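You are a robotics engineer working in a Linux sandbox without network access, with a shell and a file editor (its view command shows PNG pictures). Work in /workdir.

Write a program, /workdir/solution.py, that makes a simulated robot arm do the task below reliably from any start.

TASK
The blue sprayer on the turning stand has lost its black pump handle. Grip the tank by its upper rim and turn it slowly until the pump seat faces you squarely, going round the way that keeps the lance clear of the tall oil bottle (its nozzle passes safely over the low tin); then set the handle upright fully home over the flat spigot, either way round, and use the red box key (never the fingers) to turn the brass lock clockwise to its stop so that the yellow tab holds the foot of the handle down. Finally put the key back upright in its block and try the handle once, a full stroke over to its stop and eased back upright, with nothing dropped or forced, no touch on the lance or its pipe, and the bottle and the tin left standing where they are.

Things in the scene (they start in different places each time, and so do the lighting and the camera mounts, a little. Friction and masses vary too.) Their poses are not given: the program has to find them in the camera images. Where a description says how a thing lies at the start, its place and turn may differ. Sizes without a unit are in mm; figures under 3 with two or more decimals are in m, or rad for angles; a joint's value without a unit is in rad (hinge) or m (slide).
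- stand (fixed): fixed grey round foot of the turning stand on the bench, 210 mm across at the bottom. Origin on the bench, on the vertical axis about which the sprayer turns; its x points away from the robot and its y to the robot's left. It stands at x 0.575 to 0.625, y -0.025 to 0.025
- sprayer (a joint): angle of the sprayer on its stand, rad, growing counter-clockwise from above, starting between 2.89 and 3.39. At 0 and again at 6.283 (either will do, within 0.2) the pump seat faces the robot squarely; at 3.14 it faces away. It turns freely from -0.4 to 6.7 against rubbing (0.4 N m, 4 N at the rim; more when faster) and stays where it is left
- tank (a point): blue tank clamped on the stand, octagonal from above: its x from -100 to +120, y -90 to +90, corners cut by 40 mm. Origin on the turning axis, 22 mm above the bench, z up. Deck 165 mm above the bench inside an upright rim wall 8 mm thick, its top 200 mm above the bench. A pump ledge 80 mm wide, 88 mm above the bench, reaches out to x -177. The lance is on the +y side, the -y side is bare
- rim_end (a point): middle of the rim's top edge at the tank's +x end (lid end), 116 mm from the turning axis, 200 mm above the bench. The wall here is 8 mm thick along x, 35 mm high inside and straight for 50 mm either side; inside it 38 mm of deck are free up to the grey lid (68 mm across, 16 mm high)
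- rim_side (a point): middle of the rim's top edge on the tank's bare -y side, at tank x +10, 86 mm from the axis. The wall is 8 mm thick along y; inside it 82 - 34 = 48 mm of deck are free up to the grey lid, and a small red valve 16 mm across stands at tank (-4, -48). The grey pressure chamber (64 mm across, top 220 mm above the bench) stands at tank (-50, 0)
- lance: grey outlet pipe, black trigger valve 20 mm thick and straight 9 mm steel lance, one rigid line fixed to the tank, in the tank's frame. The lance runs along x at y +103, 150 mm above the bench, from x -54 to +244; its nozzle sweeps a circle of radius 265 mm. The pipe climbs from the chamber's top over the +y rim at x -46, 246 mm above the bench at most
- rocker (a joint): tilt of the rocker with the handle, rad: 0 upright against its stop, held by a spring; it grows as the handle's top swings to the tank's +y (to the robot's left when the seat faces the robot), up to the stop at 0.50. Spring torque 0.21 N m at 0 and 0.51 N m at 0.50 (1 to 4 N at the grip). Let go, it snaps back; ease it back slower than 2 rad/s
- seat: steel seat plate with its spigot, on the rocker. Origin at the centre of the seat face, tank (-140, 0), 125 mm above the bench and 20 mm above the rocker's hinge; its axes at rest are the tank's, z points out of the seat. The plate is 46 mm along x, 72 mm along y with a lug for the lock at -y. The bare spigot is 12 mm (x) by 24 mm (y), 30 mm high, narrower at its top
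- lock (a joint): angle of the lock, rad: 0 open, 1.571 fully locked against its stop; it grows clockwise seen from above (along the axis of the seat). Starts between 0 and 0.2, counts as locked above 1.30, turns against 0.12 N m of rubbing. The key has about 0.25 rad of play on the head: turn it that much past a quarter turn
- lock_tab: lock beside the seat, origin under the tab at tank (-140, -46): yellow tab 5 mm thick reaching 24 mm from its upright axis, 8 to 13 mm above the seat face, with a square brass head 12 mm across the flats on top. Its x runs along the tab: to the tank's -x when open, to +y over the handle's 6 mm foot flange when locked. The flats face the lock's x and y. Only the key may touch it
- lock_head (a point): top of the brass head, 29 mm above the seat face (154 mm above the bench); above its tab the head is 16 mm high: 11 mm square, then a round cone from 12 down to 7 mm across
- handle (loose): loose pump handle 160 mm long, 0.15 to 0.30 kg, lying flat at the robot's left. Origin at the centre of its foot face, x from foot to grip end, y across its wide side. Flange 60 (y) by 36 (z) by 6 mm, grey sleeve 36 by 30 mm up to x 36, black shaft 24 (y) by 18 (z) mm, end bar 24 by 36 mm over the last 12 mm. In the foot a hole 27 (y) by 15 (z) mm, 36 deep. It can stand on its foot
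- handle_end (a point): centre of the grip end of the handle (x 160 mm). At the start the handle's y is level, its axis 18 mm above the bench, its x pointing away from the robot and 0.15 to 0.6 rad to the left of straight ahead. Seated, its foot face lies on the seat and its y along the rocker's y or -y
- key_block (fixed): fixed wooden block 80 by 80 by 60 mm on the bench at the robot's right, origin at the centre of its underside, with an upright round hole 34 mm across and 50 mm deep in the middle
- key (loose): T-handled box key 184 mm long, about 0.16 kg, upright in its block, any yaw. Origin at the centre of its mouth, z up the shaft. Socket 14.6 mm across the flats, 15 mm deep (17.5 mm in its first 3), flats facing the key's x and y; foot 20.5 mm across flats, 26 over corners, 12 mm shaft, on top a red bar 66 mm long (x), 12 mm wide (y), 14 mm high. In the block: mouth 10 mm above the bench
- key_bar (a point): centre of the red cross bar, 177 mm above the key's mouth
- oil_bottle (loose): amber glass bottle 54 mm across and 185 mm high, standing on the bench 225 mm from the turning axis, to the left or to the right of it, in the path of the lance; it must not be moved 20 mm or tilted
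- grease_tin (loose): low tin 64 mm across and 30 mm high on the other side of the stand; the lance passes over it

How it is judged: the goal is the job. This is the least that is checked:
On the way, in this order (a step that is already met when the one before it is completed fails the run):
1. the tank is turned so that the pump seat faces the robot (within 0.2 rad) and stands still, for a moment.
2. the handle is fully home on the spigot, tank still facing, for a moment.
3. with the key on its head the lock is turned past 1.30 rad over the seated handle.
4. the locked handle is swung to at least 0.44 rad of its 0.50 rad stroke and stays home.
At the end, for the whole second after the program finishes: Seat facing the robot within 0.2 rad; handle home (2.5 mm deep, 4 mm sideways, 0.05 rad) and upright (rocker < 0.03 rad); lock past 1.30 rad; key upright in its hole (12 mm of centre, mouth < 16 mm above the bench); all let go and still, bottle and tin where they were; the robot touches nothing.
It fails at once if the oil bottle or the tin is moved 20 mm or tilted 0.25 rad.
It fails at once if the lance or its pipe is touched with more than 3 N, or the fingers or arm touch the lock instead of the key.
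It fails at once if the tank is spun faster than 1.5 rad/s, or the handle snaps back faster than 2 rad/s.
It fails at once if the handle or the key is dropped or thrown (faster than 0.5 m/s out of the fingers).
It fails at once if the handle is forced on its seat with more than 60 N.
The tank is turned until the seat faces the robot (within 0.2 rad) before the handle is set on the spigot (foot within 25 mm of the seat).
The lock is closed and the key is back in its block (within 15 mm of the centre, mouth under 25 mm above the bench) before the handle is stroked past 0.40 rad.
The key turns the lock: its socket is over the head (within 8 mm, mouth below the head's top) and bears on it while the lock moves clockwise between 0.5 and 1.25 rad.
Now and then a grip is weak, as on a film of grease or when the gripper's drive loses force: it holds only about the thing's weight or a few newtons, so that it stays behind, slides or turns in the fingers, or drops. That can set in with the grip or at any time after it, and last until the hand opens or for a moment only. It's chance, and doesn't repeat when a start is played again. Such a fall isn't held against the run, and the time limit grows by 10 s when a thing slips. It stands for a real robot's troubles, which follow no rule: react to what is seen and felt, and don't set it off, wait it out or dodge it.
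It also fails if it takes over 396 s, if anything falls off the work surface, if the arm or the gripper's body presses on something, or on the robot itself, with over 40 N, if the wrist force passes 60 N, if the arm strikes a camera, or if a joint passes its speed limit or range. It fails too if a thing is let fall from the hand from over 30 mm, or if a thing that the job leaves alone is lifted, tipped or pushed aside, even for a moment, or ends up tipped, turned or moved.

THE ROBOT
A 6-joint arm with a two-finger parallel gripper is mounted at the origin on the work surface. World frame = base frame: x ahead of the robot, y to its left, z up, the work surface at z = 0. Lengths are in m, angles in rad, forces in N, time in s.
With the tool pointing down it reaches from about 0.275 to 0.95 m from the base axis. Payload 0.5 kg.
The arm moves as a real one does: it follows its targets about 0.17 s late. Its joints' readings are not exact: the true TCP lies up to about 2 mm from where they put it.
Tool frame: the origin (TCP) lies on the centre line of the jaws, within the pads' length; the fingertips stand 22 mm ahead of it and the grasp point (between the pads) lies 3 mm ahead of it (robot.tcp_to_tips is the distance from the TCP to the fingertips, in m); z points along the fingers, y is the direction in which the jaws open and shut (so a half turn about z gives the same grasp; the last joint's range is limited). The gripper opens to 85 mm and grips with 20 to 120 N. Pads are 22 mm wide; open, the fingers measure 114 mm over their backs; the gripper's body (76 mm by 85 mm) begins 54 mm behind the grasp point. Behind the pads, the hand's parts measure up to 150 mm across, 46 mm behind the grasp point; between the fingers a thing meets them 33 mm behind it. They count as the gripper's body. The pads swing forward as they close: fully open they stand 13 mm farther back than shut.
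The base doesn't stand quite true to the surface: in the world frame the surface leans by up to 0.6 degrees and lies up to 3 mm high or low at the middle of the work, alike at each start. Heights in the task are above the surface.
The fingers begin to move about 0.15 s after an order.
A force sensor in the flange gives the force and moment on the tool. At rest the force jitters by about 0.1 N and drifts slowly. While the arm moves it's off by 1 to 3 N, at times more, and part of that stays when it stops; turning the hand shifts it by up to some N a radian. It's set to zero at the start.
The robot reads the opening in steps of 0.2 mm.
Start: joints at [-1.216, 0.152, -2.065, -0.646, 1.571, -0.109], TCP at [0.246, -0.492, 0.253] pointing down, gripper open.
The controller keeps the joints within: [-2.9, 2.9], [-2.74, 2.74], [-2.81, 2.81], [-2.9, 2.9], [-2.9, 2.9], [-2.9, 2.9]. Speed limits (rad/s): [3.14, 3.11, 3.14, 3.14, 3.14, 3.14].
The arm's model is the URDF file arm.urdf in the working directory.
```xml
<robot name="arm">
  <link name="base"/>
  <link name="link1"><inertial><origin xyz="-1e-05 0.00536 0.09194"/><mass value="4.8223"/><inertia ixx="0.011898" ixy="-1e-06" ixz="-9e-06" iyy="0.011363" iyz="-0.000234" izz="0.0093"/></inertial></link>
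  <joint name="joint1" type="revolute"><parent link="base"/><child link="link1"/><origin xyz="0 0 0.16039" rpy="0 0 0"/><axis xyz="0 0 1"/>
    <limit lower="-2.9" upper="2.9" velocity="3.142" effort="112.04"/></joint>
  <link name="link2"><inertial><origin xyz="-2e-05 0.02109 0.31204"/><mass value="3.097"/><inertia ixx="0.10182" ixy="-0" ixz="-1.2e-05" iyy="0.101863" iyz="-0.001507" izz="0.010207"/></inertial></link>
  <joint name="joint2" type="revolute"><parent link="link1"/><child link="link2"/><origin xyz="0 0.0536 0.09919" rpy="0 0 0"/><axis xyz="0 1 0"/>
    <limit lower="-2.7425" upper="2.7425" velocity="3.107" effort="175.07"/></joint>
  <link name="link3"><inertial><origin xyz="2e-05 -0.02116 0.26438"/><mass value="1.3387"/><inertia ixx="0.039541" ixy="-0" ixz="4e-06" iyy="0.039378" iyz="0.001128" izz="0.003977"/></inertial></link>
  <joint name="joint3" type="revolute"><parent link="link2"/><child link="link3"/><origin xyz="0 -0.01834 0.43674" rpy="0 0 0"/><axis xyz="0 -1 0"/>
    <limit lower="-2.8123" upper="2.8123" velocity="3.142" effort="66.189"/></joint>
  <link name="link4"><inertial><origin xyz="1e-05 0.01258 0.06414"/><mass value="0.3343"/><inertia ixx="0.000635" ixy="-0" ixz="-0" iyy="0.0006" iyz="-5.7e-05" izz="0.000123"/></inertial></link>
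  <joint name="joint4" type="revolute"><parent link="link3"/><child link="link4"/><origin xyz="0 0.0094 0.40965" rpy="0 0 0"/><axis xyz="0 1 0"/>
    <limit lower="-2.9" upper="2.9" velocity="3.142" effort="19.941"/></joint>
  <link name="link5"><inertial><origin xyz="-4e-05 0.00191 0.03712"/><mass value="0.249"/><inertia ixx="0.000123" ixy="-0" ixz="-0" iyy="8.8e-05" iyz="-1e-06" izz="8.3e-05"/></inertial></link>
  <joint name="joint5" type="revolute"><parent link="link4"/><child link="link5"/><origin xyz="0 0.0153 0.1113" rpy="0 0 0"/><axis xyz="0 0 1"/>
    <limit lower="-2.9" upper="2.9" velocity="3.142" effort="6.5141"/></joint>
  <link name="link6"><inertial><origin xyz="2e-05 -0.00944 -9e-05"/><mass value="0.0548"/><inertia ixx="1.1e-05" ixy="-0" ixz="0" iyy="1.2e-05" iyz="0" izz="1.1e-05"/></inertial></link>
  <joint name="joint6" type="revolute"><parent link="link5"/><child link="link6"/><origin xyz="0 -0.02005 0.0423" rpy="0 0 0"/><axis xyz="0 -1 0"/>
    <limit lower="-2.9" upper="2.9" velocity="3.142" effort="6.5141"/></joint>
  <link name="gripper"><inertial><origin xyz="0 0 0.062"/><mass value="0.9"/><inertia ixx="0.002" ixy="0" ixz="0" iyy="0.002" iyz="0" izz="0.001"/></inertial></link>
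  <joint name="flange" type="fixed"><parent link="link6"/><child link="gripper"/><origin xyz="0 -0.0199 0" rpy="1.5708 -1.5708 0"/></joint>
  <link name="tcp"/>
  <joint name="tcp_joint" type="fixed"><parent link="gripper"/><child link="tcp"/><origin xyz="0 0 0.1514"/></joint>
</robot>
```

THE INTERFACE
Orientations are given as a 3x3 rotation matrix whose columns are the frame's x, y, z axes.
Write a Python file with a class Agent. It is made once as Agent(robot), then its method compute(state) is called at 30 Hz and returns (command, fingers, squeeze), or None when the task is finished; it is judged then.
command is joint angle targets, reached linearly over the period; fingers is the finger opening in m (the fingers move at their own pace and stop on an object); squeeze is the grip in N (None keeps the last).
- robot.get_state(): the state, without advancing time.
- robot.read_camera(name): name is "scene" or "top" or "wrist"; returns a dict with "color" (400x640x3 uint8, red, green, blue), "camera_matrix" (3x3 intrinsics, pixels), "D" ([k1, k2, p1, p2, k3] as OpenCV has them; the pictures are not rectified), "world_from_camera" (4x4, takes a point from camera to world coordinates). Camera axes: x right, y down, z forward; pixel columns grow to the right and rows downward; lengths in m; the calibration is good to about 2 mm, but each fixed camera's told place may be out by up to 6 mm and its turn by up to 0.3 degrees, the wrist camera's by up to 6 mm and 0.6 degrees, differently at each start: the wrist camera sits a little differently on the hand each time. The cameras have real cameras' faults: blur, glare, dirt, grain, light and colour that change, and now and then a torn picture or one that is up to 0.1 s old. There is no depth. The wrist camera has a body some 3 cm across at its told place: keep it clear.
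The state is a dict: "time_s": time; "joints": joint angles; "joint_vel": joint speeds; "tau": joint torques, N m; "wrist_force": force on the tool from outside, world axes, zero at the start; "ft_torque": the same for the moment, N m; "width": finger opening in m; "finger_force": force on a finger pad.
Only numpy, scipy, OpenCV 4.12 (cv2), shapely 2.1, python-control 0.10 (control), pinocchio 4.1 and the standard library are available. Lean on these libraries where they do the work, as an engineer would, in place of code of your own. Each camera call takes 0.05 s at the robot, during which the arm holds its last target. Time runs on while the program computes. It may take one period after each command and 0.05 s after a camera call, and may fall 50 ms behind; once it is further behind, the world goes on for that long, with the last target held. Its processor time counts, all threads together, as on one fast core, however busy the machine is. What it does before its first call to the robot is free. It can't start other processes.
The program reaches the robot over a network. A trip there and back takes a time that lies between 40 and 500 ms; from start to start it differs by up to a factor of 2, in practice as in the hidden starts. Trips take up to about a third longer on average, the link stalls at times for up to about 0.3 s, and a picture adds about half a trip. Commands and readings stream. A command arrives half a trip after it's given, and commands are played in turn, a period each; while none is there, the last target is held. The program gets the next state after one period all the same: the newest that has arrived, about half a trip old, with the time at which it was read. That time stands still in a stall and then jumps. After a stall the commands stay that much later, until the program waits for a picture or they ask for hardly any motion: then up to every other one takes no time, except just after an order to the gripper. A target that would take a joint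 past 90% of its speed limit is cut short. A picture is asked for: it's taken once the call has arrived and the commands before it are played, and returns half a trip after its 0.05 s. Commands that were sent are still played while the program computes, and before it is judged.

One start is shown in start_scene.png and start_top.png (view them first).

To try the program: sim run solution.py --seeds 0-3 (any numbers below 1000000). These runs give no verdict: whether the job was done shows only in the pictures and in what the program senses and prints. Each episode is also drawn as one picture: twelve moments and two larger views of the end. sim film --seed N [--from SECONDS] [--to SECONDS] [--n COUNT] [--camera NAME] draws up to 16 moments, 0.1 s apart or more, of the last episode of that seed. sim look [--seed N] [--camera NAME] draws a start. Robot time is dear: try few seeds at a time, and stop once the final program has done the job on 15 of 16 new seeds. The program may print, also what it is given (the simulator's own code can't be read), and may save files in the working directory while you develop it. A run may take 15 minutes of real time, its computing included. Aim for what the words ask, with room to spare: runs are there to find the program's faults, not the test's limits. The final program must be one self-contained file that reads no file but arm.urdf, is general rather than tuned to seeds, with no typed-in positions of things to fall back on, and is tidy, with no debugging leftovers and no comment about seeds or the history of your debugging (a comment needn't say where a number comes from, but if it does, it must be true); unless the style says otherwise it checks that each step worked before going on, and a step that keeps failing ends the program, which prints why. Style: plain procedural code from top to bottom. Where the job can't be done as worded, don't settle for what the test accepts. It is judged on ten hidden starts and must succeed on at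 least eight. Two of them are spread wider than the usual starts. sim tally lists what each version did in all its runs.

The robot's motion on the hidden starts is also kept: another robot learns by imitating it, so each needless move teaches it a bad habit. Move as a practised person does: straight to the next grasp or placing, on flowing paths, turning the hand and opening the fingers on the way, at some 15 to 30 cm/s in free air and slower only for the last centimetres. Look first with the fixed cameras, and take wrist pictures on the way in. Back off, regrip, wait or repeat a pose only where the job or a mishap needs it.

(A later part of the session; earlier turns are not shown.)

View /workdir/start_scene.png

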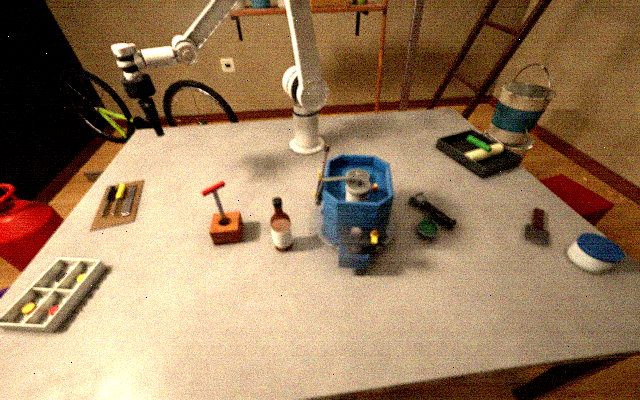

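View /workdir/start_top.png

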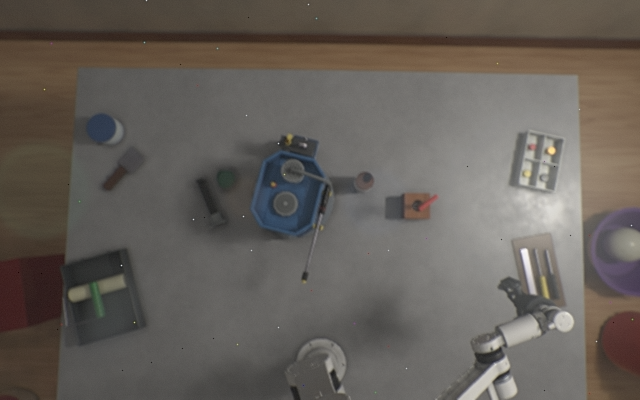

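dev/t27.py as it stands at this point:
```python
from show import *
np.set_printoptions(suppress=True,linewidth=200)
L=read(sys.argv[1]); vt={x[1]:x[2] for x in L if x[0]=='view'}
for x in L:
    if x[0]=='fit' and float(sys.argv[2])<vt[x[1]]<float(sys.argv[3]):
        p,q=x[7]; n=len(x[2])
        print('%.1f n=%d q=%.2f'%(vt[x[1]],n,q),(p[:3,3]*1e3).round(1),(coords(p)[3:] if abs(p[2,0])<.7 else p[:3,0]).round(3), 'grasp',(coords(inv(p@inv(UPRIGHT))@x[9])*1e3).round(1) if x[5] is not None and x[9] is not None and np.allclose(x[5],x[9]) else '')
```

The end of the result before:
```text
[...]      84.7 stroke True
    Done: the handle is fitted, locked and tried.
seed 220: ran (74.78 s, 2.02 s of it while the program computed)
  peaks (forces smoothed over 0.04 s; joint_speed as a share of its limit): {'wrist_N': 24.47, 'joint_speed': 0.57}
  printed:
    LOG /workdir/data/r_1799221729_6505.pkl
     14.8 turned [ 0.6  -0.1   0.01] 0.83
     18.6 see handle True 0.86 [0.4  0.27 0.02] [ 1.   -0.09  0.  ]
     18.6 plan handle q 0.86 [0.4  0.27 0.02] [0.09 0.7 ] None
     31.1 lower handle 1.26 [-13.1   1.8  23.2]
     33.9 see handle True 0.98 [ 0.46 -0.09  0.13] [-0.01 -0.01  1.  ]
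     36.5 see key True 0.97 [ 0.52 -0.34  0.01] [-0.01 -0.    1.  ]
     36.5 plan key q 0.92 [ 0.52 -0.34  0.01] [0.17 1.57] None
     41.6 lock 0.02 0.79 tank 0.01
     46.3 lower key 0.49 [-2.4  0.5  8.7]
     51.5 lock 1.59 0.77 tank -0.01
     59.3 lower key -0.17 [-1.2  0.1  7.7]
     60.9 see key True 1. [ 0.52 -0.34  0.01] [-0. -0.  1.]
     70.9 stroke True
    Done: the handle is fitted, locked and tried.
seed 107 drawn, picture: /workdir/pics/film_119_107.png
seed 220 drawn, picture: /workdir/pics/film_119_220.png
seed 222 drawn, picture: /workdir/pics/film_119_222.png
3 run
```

```bash
cd /workdir/dev; python t27.py ../data/r_1799221729_6502.pkl 25 92; python show.py ../data/r_1799221729_6502.pkl 56 82
```

View /workdir/pics/views.png

View /workdir/pics/plot.png

```text
26.0 n=4 q=0.23 [439.6 147.  202.9] [-0.01   0.002  1.   ] grasp [  -1.4    0.1   86.4   -5.6 -862.7    5.8]
26.0 n=4 q=0.33 [437.2 147.6 199.5] [-0.057  0.004  0.998] grasp [   5.4   -0.9   89.6   -5.4 -815.    10.7]
26.0 n=4 q=0.39 [529.6 150.2 204.5] [-0.639 -0.021  0.769] grasp [ -16.7    0.   124.1    0.  -178.4    0. ]
26.0 n=4 q=0.41 [520.3 149.9 218.8] [-0.628 -0.02   0.778] grasp [ -20.2    0.   106.9    0.  -192.6    0. ]
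26.0 n=4 q=0.51 [509.9 149.6 231.3] [-0.618 -0.02   0.786] grasp [ -21.2    0.    90.4    0.  -206.2    0. ]
26.0 n=4 q=0.41 [501.7 149.3 243.2] [-0.614 -0.02   0.789] grasp [ -22.4    0.    75.9    0.  -210.5    0. ]
26.0 n=4 q=0.43 [494.4 149.2 191.7] [-0.428 -0.014  0.903] grasp [  -9.7    0.   112.6    0.  -429.2    0. ]
26.0 n=4 q=0.70 [482.9 148.8 213.3] [-0.439 -0.015  0.898] grasp [  -7.5    0.    88.2    0.  -417.4    0. ]
26.0 n=4 q=0.70 [482.9 148.8 213.3] [-0.439 -0.015  0.898] grasp [  -7.5   -0.    88.2    0.  -417.4    0. ]
26.0 n=4 q=0.63 [472.5 148.5 212.3] [-0.383 -0.013  0.924] grasp [  -2.9    0.    84.5    0.  -478.5    0. ]
26.0 n=4 q=0.28 [460.9 148.2 166. ] [-0.17  -0.007  0.985] grasp [  -2.3   -0.   125.5    0.  -701.5    0. ]
26.0 n=4 q=0.34 [457.8 148.  197.9] [-0.255 -0.009  0.967] grasp [   3.6    0.    93.6    0.  -614.1    0. ]
26.0 n=4 q=0.59 [456.9 148.  205.8] [-0.278 -0.01   0.961] grasp [   4.5    0.    85.6    0.  -590.2    0. ]
26.0 n=4 q=0.49 [464.8 148.2 208.5] [-0.306 -0.011  0.952] grasp [  -1.4    0.    85.3    0.  -561.3    0. ]
26.0 n=4 q=0.20 [441.1 147.6 159.2] [-0.019 -0.002  1.   ] grasp [  -1.2    0.   130.2    0.  -853.1    0. ]
26.0 n=4 q=0.35 [436.3 147.4 187.3] [-0.086 -0.004  0.996] grasp [   9.9    0.   101.5    0.  -785.9    0. ]
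26.0 n=4 q=0.49 [440.5 147.5 201.8] [-0.132 -0.005  0.991] grasp [   8.5   -0.    87.1    0.  -739.6    0. ]
26.0 n=4 q=0.23 [446.3 147.7 205. ] [-0.102 -0.005  0.995] grasp [  -0.2    0.    84.8    0.  -770.     0. ]
26.0 n=4 q=0.16 [412.9 146.7 157.6] [0.191 0.004 0.982] grasp [   -1.      0.    134.     -0.  -1064.1     0. ]
26.0 n=4 q=0.22 [418.5 146.8 194.8] [0.267 0.007 0.964] grasp [   -6.9     0.     96.1    -0.  -1142.2     0. ]
26.0 n=4 q=0.23 [416.8 146.8 196.3] [0.273 0.007 0.962] grasp [   -5.5     0.     95.1    -0.  -1148.7     0. ]
26.0 n=4 q=0.19 [424.4 147.  212.2] [0.149 0.003 0.989] grasp [    1.3     0.     78.2    -0.  -1021.9     0. ]
26.0 n=4 q=0.19 [385.6 145.9 163.5] [0.401 0.011 0.916] grasp [   -2.9     0.    136.     -0.  -1285.      0. ]
26.0 n=4 q=0.27 [404.1 146.4 198.3] [0.358 0.01  0.934] grasp [   -1.4     0.     96.8    -0.  -1238.1     0. ]
26.0 n=4 q=0.33 [398.7 146.2 199.2] [0.381 0.01  0.925] grasp [    1.6    -0.     98.     -0.  -1262.8     0. ]
26.0 n=4 q=0.19 [414.1 146.7 222.2] [0.321 0.008 0.947] grasp [    0.5     0.     71.     -0.  -1198.6     0. ]
26.0 n=4 q=0.26 [372.2 145.4 188.8] [0.673 0.019 0.739] grasp [  -19.5     0.    118.2 -3141.6 -1530.4  3141.6]
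26.0 n=4 q=0.22 [366.9 145.3 196.4] [0.682 0.02  0.732] grasp [  -11.7     0.    116.  -3141.6 -1519.1  3141.6]
26.0 n=4 q=0.17 [385.9 145.8 209.8] [0.554 0.016 0.833] grasp [   -1.2     0.     94.7    -0.  -1459.2     0. ]
26.0 n=4 q=0.10 [396.9 146.1 222.5] [0.51  0.014 0.86 ] grasp [    0.8    -0.     78.1    -0.  -1407.7     0. ]
26.0 n=4 q=0.26 [360.3 145.1 198.1] [ 0.029 -0.727  0.002] grasp [  -16.9     0.    118.2 -3141.6 -1425.3  3141.6]
26.0 n=4 q=0.22 [361.8 145.1 201.2] [ 0.029 -0.722  0.002] grasp [  -16.1     0.    115.  -3141.6 -1420.5  3141.6]
26.0 n=4 q=0.08 [378.4 145.6 216. ] [ 0.029 -0.743  0.002] grasp [  -14.      0.     93.  -3141.6 -1441.9  3141.6]
26.0 n=4 q=0.01 [391.9 146.  224.2] [ 0.029 -0.706  0.002] grasp [  -19.9     0.     76.9 -3141.6 -1404.3  3141.6]
26.0 n=4 q=0.28 [343.3 144.5 217. ] [ 0.03  -0.553  0.002] grasp [  -12.1     0.    118.1 -3141.6 -1251.3  3141.6]
26.0 n=4 q=0.17 [344.5 144.6 214.9] [ 0.03  -0.533  0.002] grasp [  -16.7     0.    117.9 -3141.6 -1232.   3141.6]
26.0 n=4 q=0.07 [378.7 145.6 233.7] [ 0.03  -0.545  0.002] grasp [  -17.1    -0.     79.  -3141.6 -1243.7  3141.6]
26.0 n=4 q=0.14 [379.4 145.6 237.5] [ 0.03  -0.485  0.002] grasp [  -18.8     0.     75.5 -3141.6 -1183.6  3141.6]
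26.0 n=4 q=0.19 [331.8 144.1 237.2] [ 0.03  -0.351  0.002] grasp [  -12.6     0.    117.1 -3141.6 -1049.4  3141.6]
26.0 n=4 q=0.20 [332.3 144.2 236.7] [ 0.03  -0.347  0.002] grasp [  -13.7     0.    116.8 -3141.6 -1046.   3141.6]
26.0 n=4 q=0.19 [372.4 145.4 251.6] [ 0.03  -0.361  0.002] grasp [  -12.3     0.     74.2 -3141.6 -1059.6  3141.6]
26.0 n=4 q=0.17 [367.1 145.2 251.4] [ 0.03  -0.295  0.001] grasp [  -15.8     0.     78.3 -3141.6  -993.5  3141.6]
26.0 n=4 q=0.80 [482.6 149.7 213.6] [-0.438 -0.022  0.899] grasp [  -7.4   -0.3   87.9   -3.5 -418.    -7.7]
26.0 n=9 q=0.83 [585.3  83.9   1.5] [ 0.025 -0.     0.   ] grasp 
26.0 n=7 q=0.84 [585.2  83.8   1.5] [ 0.025 -0.     0.   ] grasp 
29.3 n=4 q=0.78 [446.  149.3 205.3] [0.006 0.009 1.   ] grasp [  -9.4   -0.3   87.7   -0.6 -422.7    1.4]
29.3 n=4 q=0.92 [437.6 149.1 205.6] [0.062 0.011 0.998] grasp [  -5.7   -0.2   87.2   -6.2 -477.9    1.8]
29.3 n=9 q=0.78 [585.2  83.7   0.4] [ 0.022 -0.     0.   ] grasp 
29.3 n=7 q=0.82 [585.3  83.8   0.4] [ 0.022 -0.     0.   ] grasp 
32.9 n=4 q=0.80 [440.4  80.2 154.8] [0.017 0.002 1.   ] grasp [  -5.    -0.1   86.9   -0.6 -441.1    3.9]
32.9 n=4 q=0.85 [440.3  80.  152.3] [0.029 0.005 1.   ] grasp [  -6.1   -0.1   89.3   -6.1 -453.2    6.3]
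34.6 n=4 q=0.83 [437.2  80.1 169.6] [0.046 0.003 0.999] grasp [  -5.7   -0.1   86.9   -3.9 -466.3    4.3]
34.6 n=4 q=0.84 [437.1  80.1 169.6] [0.046 0.003 0.999] grasp [  -5.7   -0.1   86.9   -4.5 -467.     4.4]
37.9 n=4 q=0.81 [452.6  80.9 156.9] [-0.009 -0.     1.   ] grasp [  -5.8   -0.1   86.7   -2.8 -465.2    4. ]
37.9 n=4 q=0.81 [452.6  80.9 156.9] [-0.009 -0.     1.   ] grasp [  -5.8   -0.1   86.7   -3.  -465.3    4. ]
39.5 n=4 q=0.83 [449.6  80.7 167.2] [0.001 0.    1.   ] grasp [  -5.8   -0.1   86.9   -4.3 -466.1    4.1]
39.5 n=4 q=0.82 [449.6  80.7 167.2] [0.001 0.    1.   ] grasp [  -5.8   -0.1   86.9   -4.1 -466.1    4.1]
43.7 n=4 q=0.87 [438.6  80.3 146.8] [0.009 0.001 1.   ] grasp [  -3.9    0.    86.3   -6.1 -476.7    4.6]
46.8 n=4 q=0.89 [446.6  81.  127.2] [-0.023 -0.001  1.   ] grasp [  -5.9   -0.1   86.5   -2.8 -465.7    3.5]
49.9 n=4 q=0.87 [446.   81.7 127.2] [-0.004 -0.011  1.   ] grasp 
49.9 n=1 q=1.00 [445.9  81.6 127.3] [-0.004 -0.011  1.   ] grasp 
53.3 n=5 q=0.78 [ 379.1 -360.4    8.5] [0.002 0.001 1.   ] grasp 
53.3 n=1 q=0.84 [ 379.1 -360.5    8.4] [0.002 0.001 1.   ] grasp 
53.3 n=2 q=0.94 [ 380.6 -358.    -0. ] [-0.001  0.     0.   ] grasp 
59.0 n=5 q=0.72 [442.1  -0.7 167.7] [ 0.004 -0.004  1.   ] grasp [ -2.1   0.3 173.4   4.8  -2.2  -4.1]
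59.0 n=5 q=0.93 [438.8  -0.3 153.5] [ 0.011 -0.006  1.   ] grasp [ -0.3   0.3 187.6   1.4  -9.9  -5.8]
59.0 n=9 q=0.80 [584.7  84.    0.8] [ 0.02 -0.    0.  ] grasp 
59.0 n=7 q=0.84 [585.7  84.2   0.8] [ 0.02 -0.    0.  ] grasp 
59.0 n=3 q=0.79 [446.6  35.5 154.8] [ 0.002 -0.     0.   ] grasp 
62.9 n=5 q=0.75 [448.7  36.2 144.9] [-0.002 -0.008  1.   ] grasp [ -2.3   0.9 177.    8.4  -2.1 -12.1]
62.9 n=5 q=0.76 [448.5  36.2 143.6] [-0.003 -0.007  1.   ] grasp [ -1.9   0.8 178.2   9.1  -1.  -11.4]
64.8 n=5 q=0.76 [450.5  36.8 143.7] [-0.011 -0.004  1.   ] grasp [ -0.2   0.8 177.5   8.4  -7.  -14.7]
64.8 n=5 q=0.77 [450.1  37.  143. ] [-0.    -0.004  1.   ] grasp [ -1.7   0.7 178.2   7.2 -18.4 -14.8]
66.7 n=5 q=0.75 [447.6  36.9 160.6] [-0.01  -0.004  1.   ] grasp [ -1.7   0.8 178.7  10.5   8.6 -15.6]
66.7 n=5 q=0.80 [454.3  36.7 160.5] [-0.047 -0.003  0.999] grasp [ -1.7   0.7 179.1  13.   46.  -13.9]
70.5 n=5 q=0.71 [448.9  37.5 138. ] [-0.01  -0.012  1.   ] grasp [ -0.5   0.7 178.2  11.8  19.5 -27.2]
70.5 n=5 q=0.74 [456.2  36.9 137.4] [-0.042 -0.008  0.999] grasp [ -1.9   0.7 179.   13.9  51.9 -23. ]
76.4 n=5 q=0.67 [424.7 -67.3 175.2] [-0.004 -0.013  1.   ] grasp [  3.3   0.7 178.2   7.   -2.  -14.5]
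76.4 n=5 q=0.73 [420.  -66.2 174.5] [ 0.02  -0.018  1.   ] grasp [  3.6   0.6 179.    5.8 -26.9 -12.4]
76.4 n=9 q=0.48 [582.9  86.9   0.7] [-0.078  0.     0.   ] grasp 
76.4 n=7 q=0.51 [583.6  90.9   0.7] [-0.078  0.     0.   ] grasp 
76.4 n=3 q=0.60 [441.2  55.9 154.7] [-0.625  0.     0.   ] grasp 
80.2 n=5 q=0.76 [442.5  54.7 158.2] [0.007 0.003 1.   ] grasp [  3.7   0.6 179.5   1.5 -37.6  -2.1]
80.2 n=5 q=0.85 [442.   54.9 157.9] [ 0.032 -0.012  0.999] grasp [ -1.    0.5 179.9  -1.1 -66.7  -0.8]
81.8 n=5 q=0.83 [438.5  56.1 166.7] [ 0.034 -0.015  0.999] grasp [ -0.8   0.4 180.4  -2.7 -62.5  -5.6]
81.8 n=5 q=0.90 [443.6  49.6 165.3] [0.005 0.023 1.   ] grasp [ -0.5   0.2 181.7   0.7 -16.9   8.4]
84.9 n=5 q=0.88 [446.3  56.5 155.5] [ 0.013 -0.002  1.   ] grasp [ -0.4   0.1 181.9  -0.1 -33.9  18.7]
86.5 n=5 q=0.92 [445.   56.2 166.8] [0.005 0.001 1.   ] grasp [ -0.3   0.  182.5   1.1 -19.2  11.6]
89.7 n=5 q=0.91 [452.2  55.4 155.1] [0.009 0.002 1.   ] grasp [ -0.5   0.1 182.   -0.6 -31.6  21.9]
91.4 n=5 q=0.91 [450.9  56.  167.2] [0. 0. 1.] grasp [ -0.2   0.  182.8   1.2 -18.9  11.8]
```

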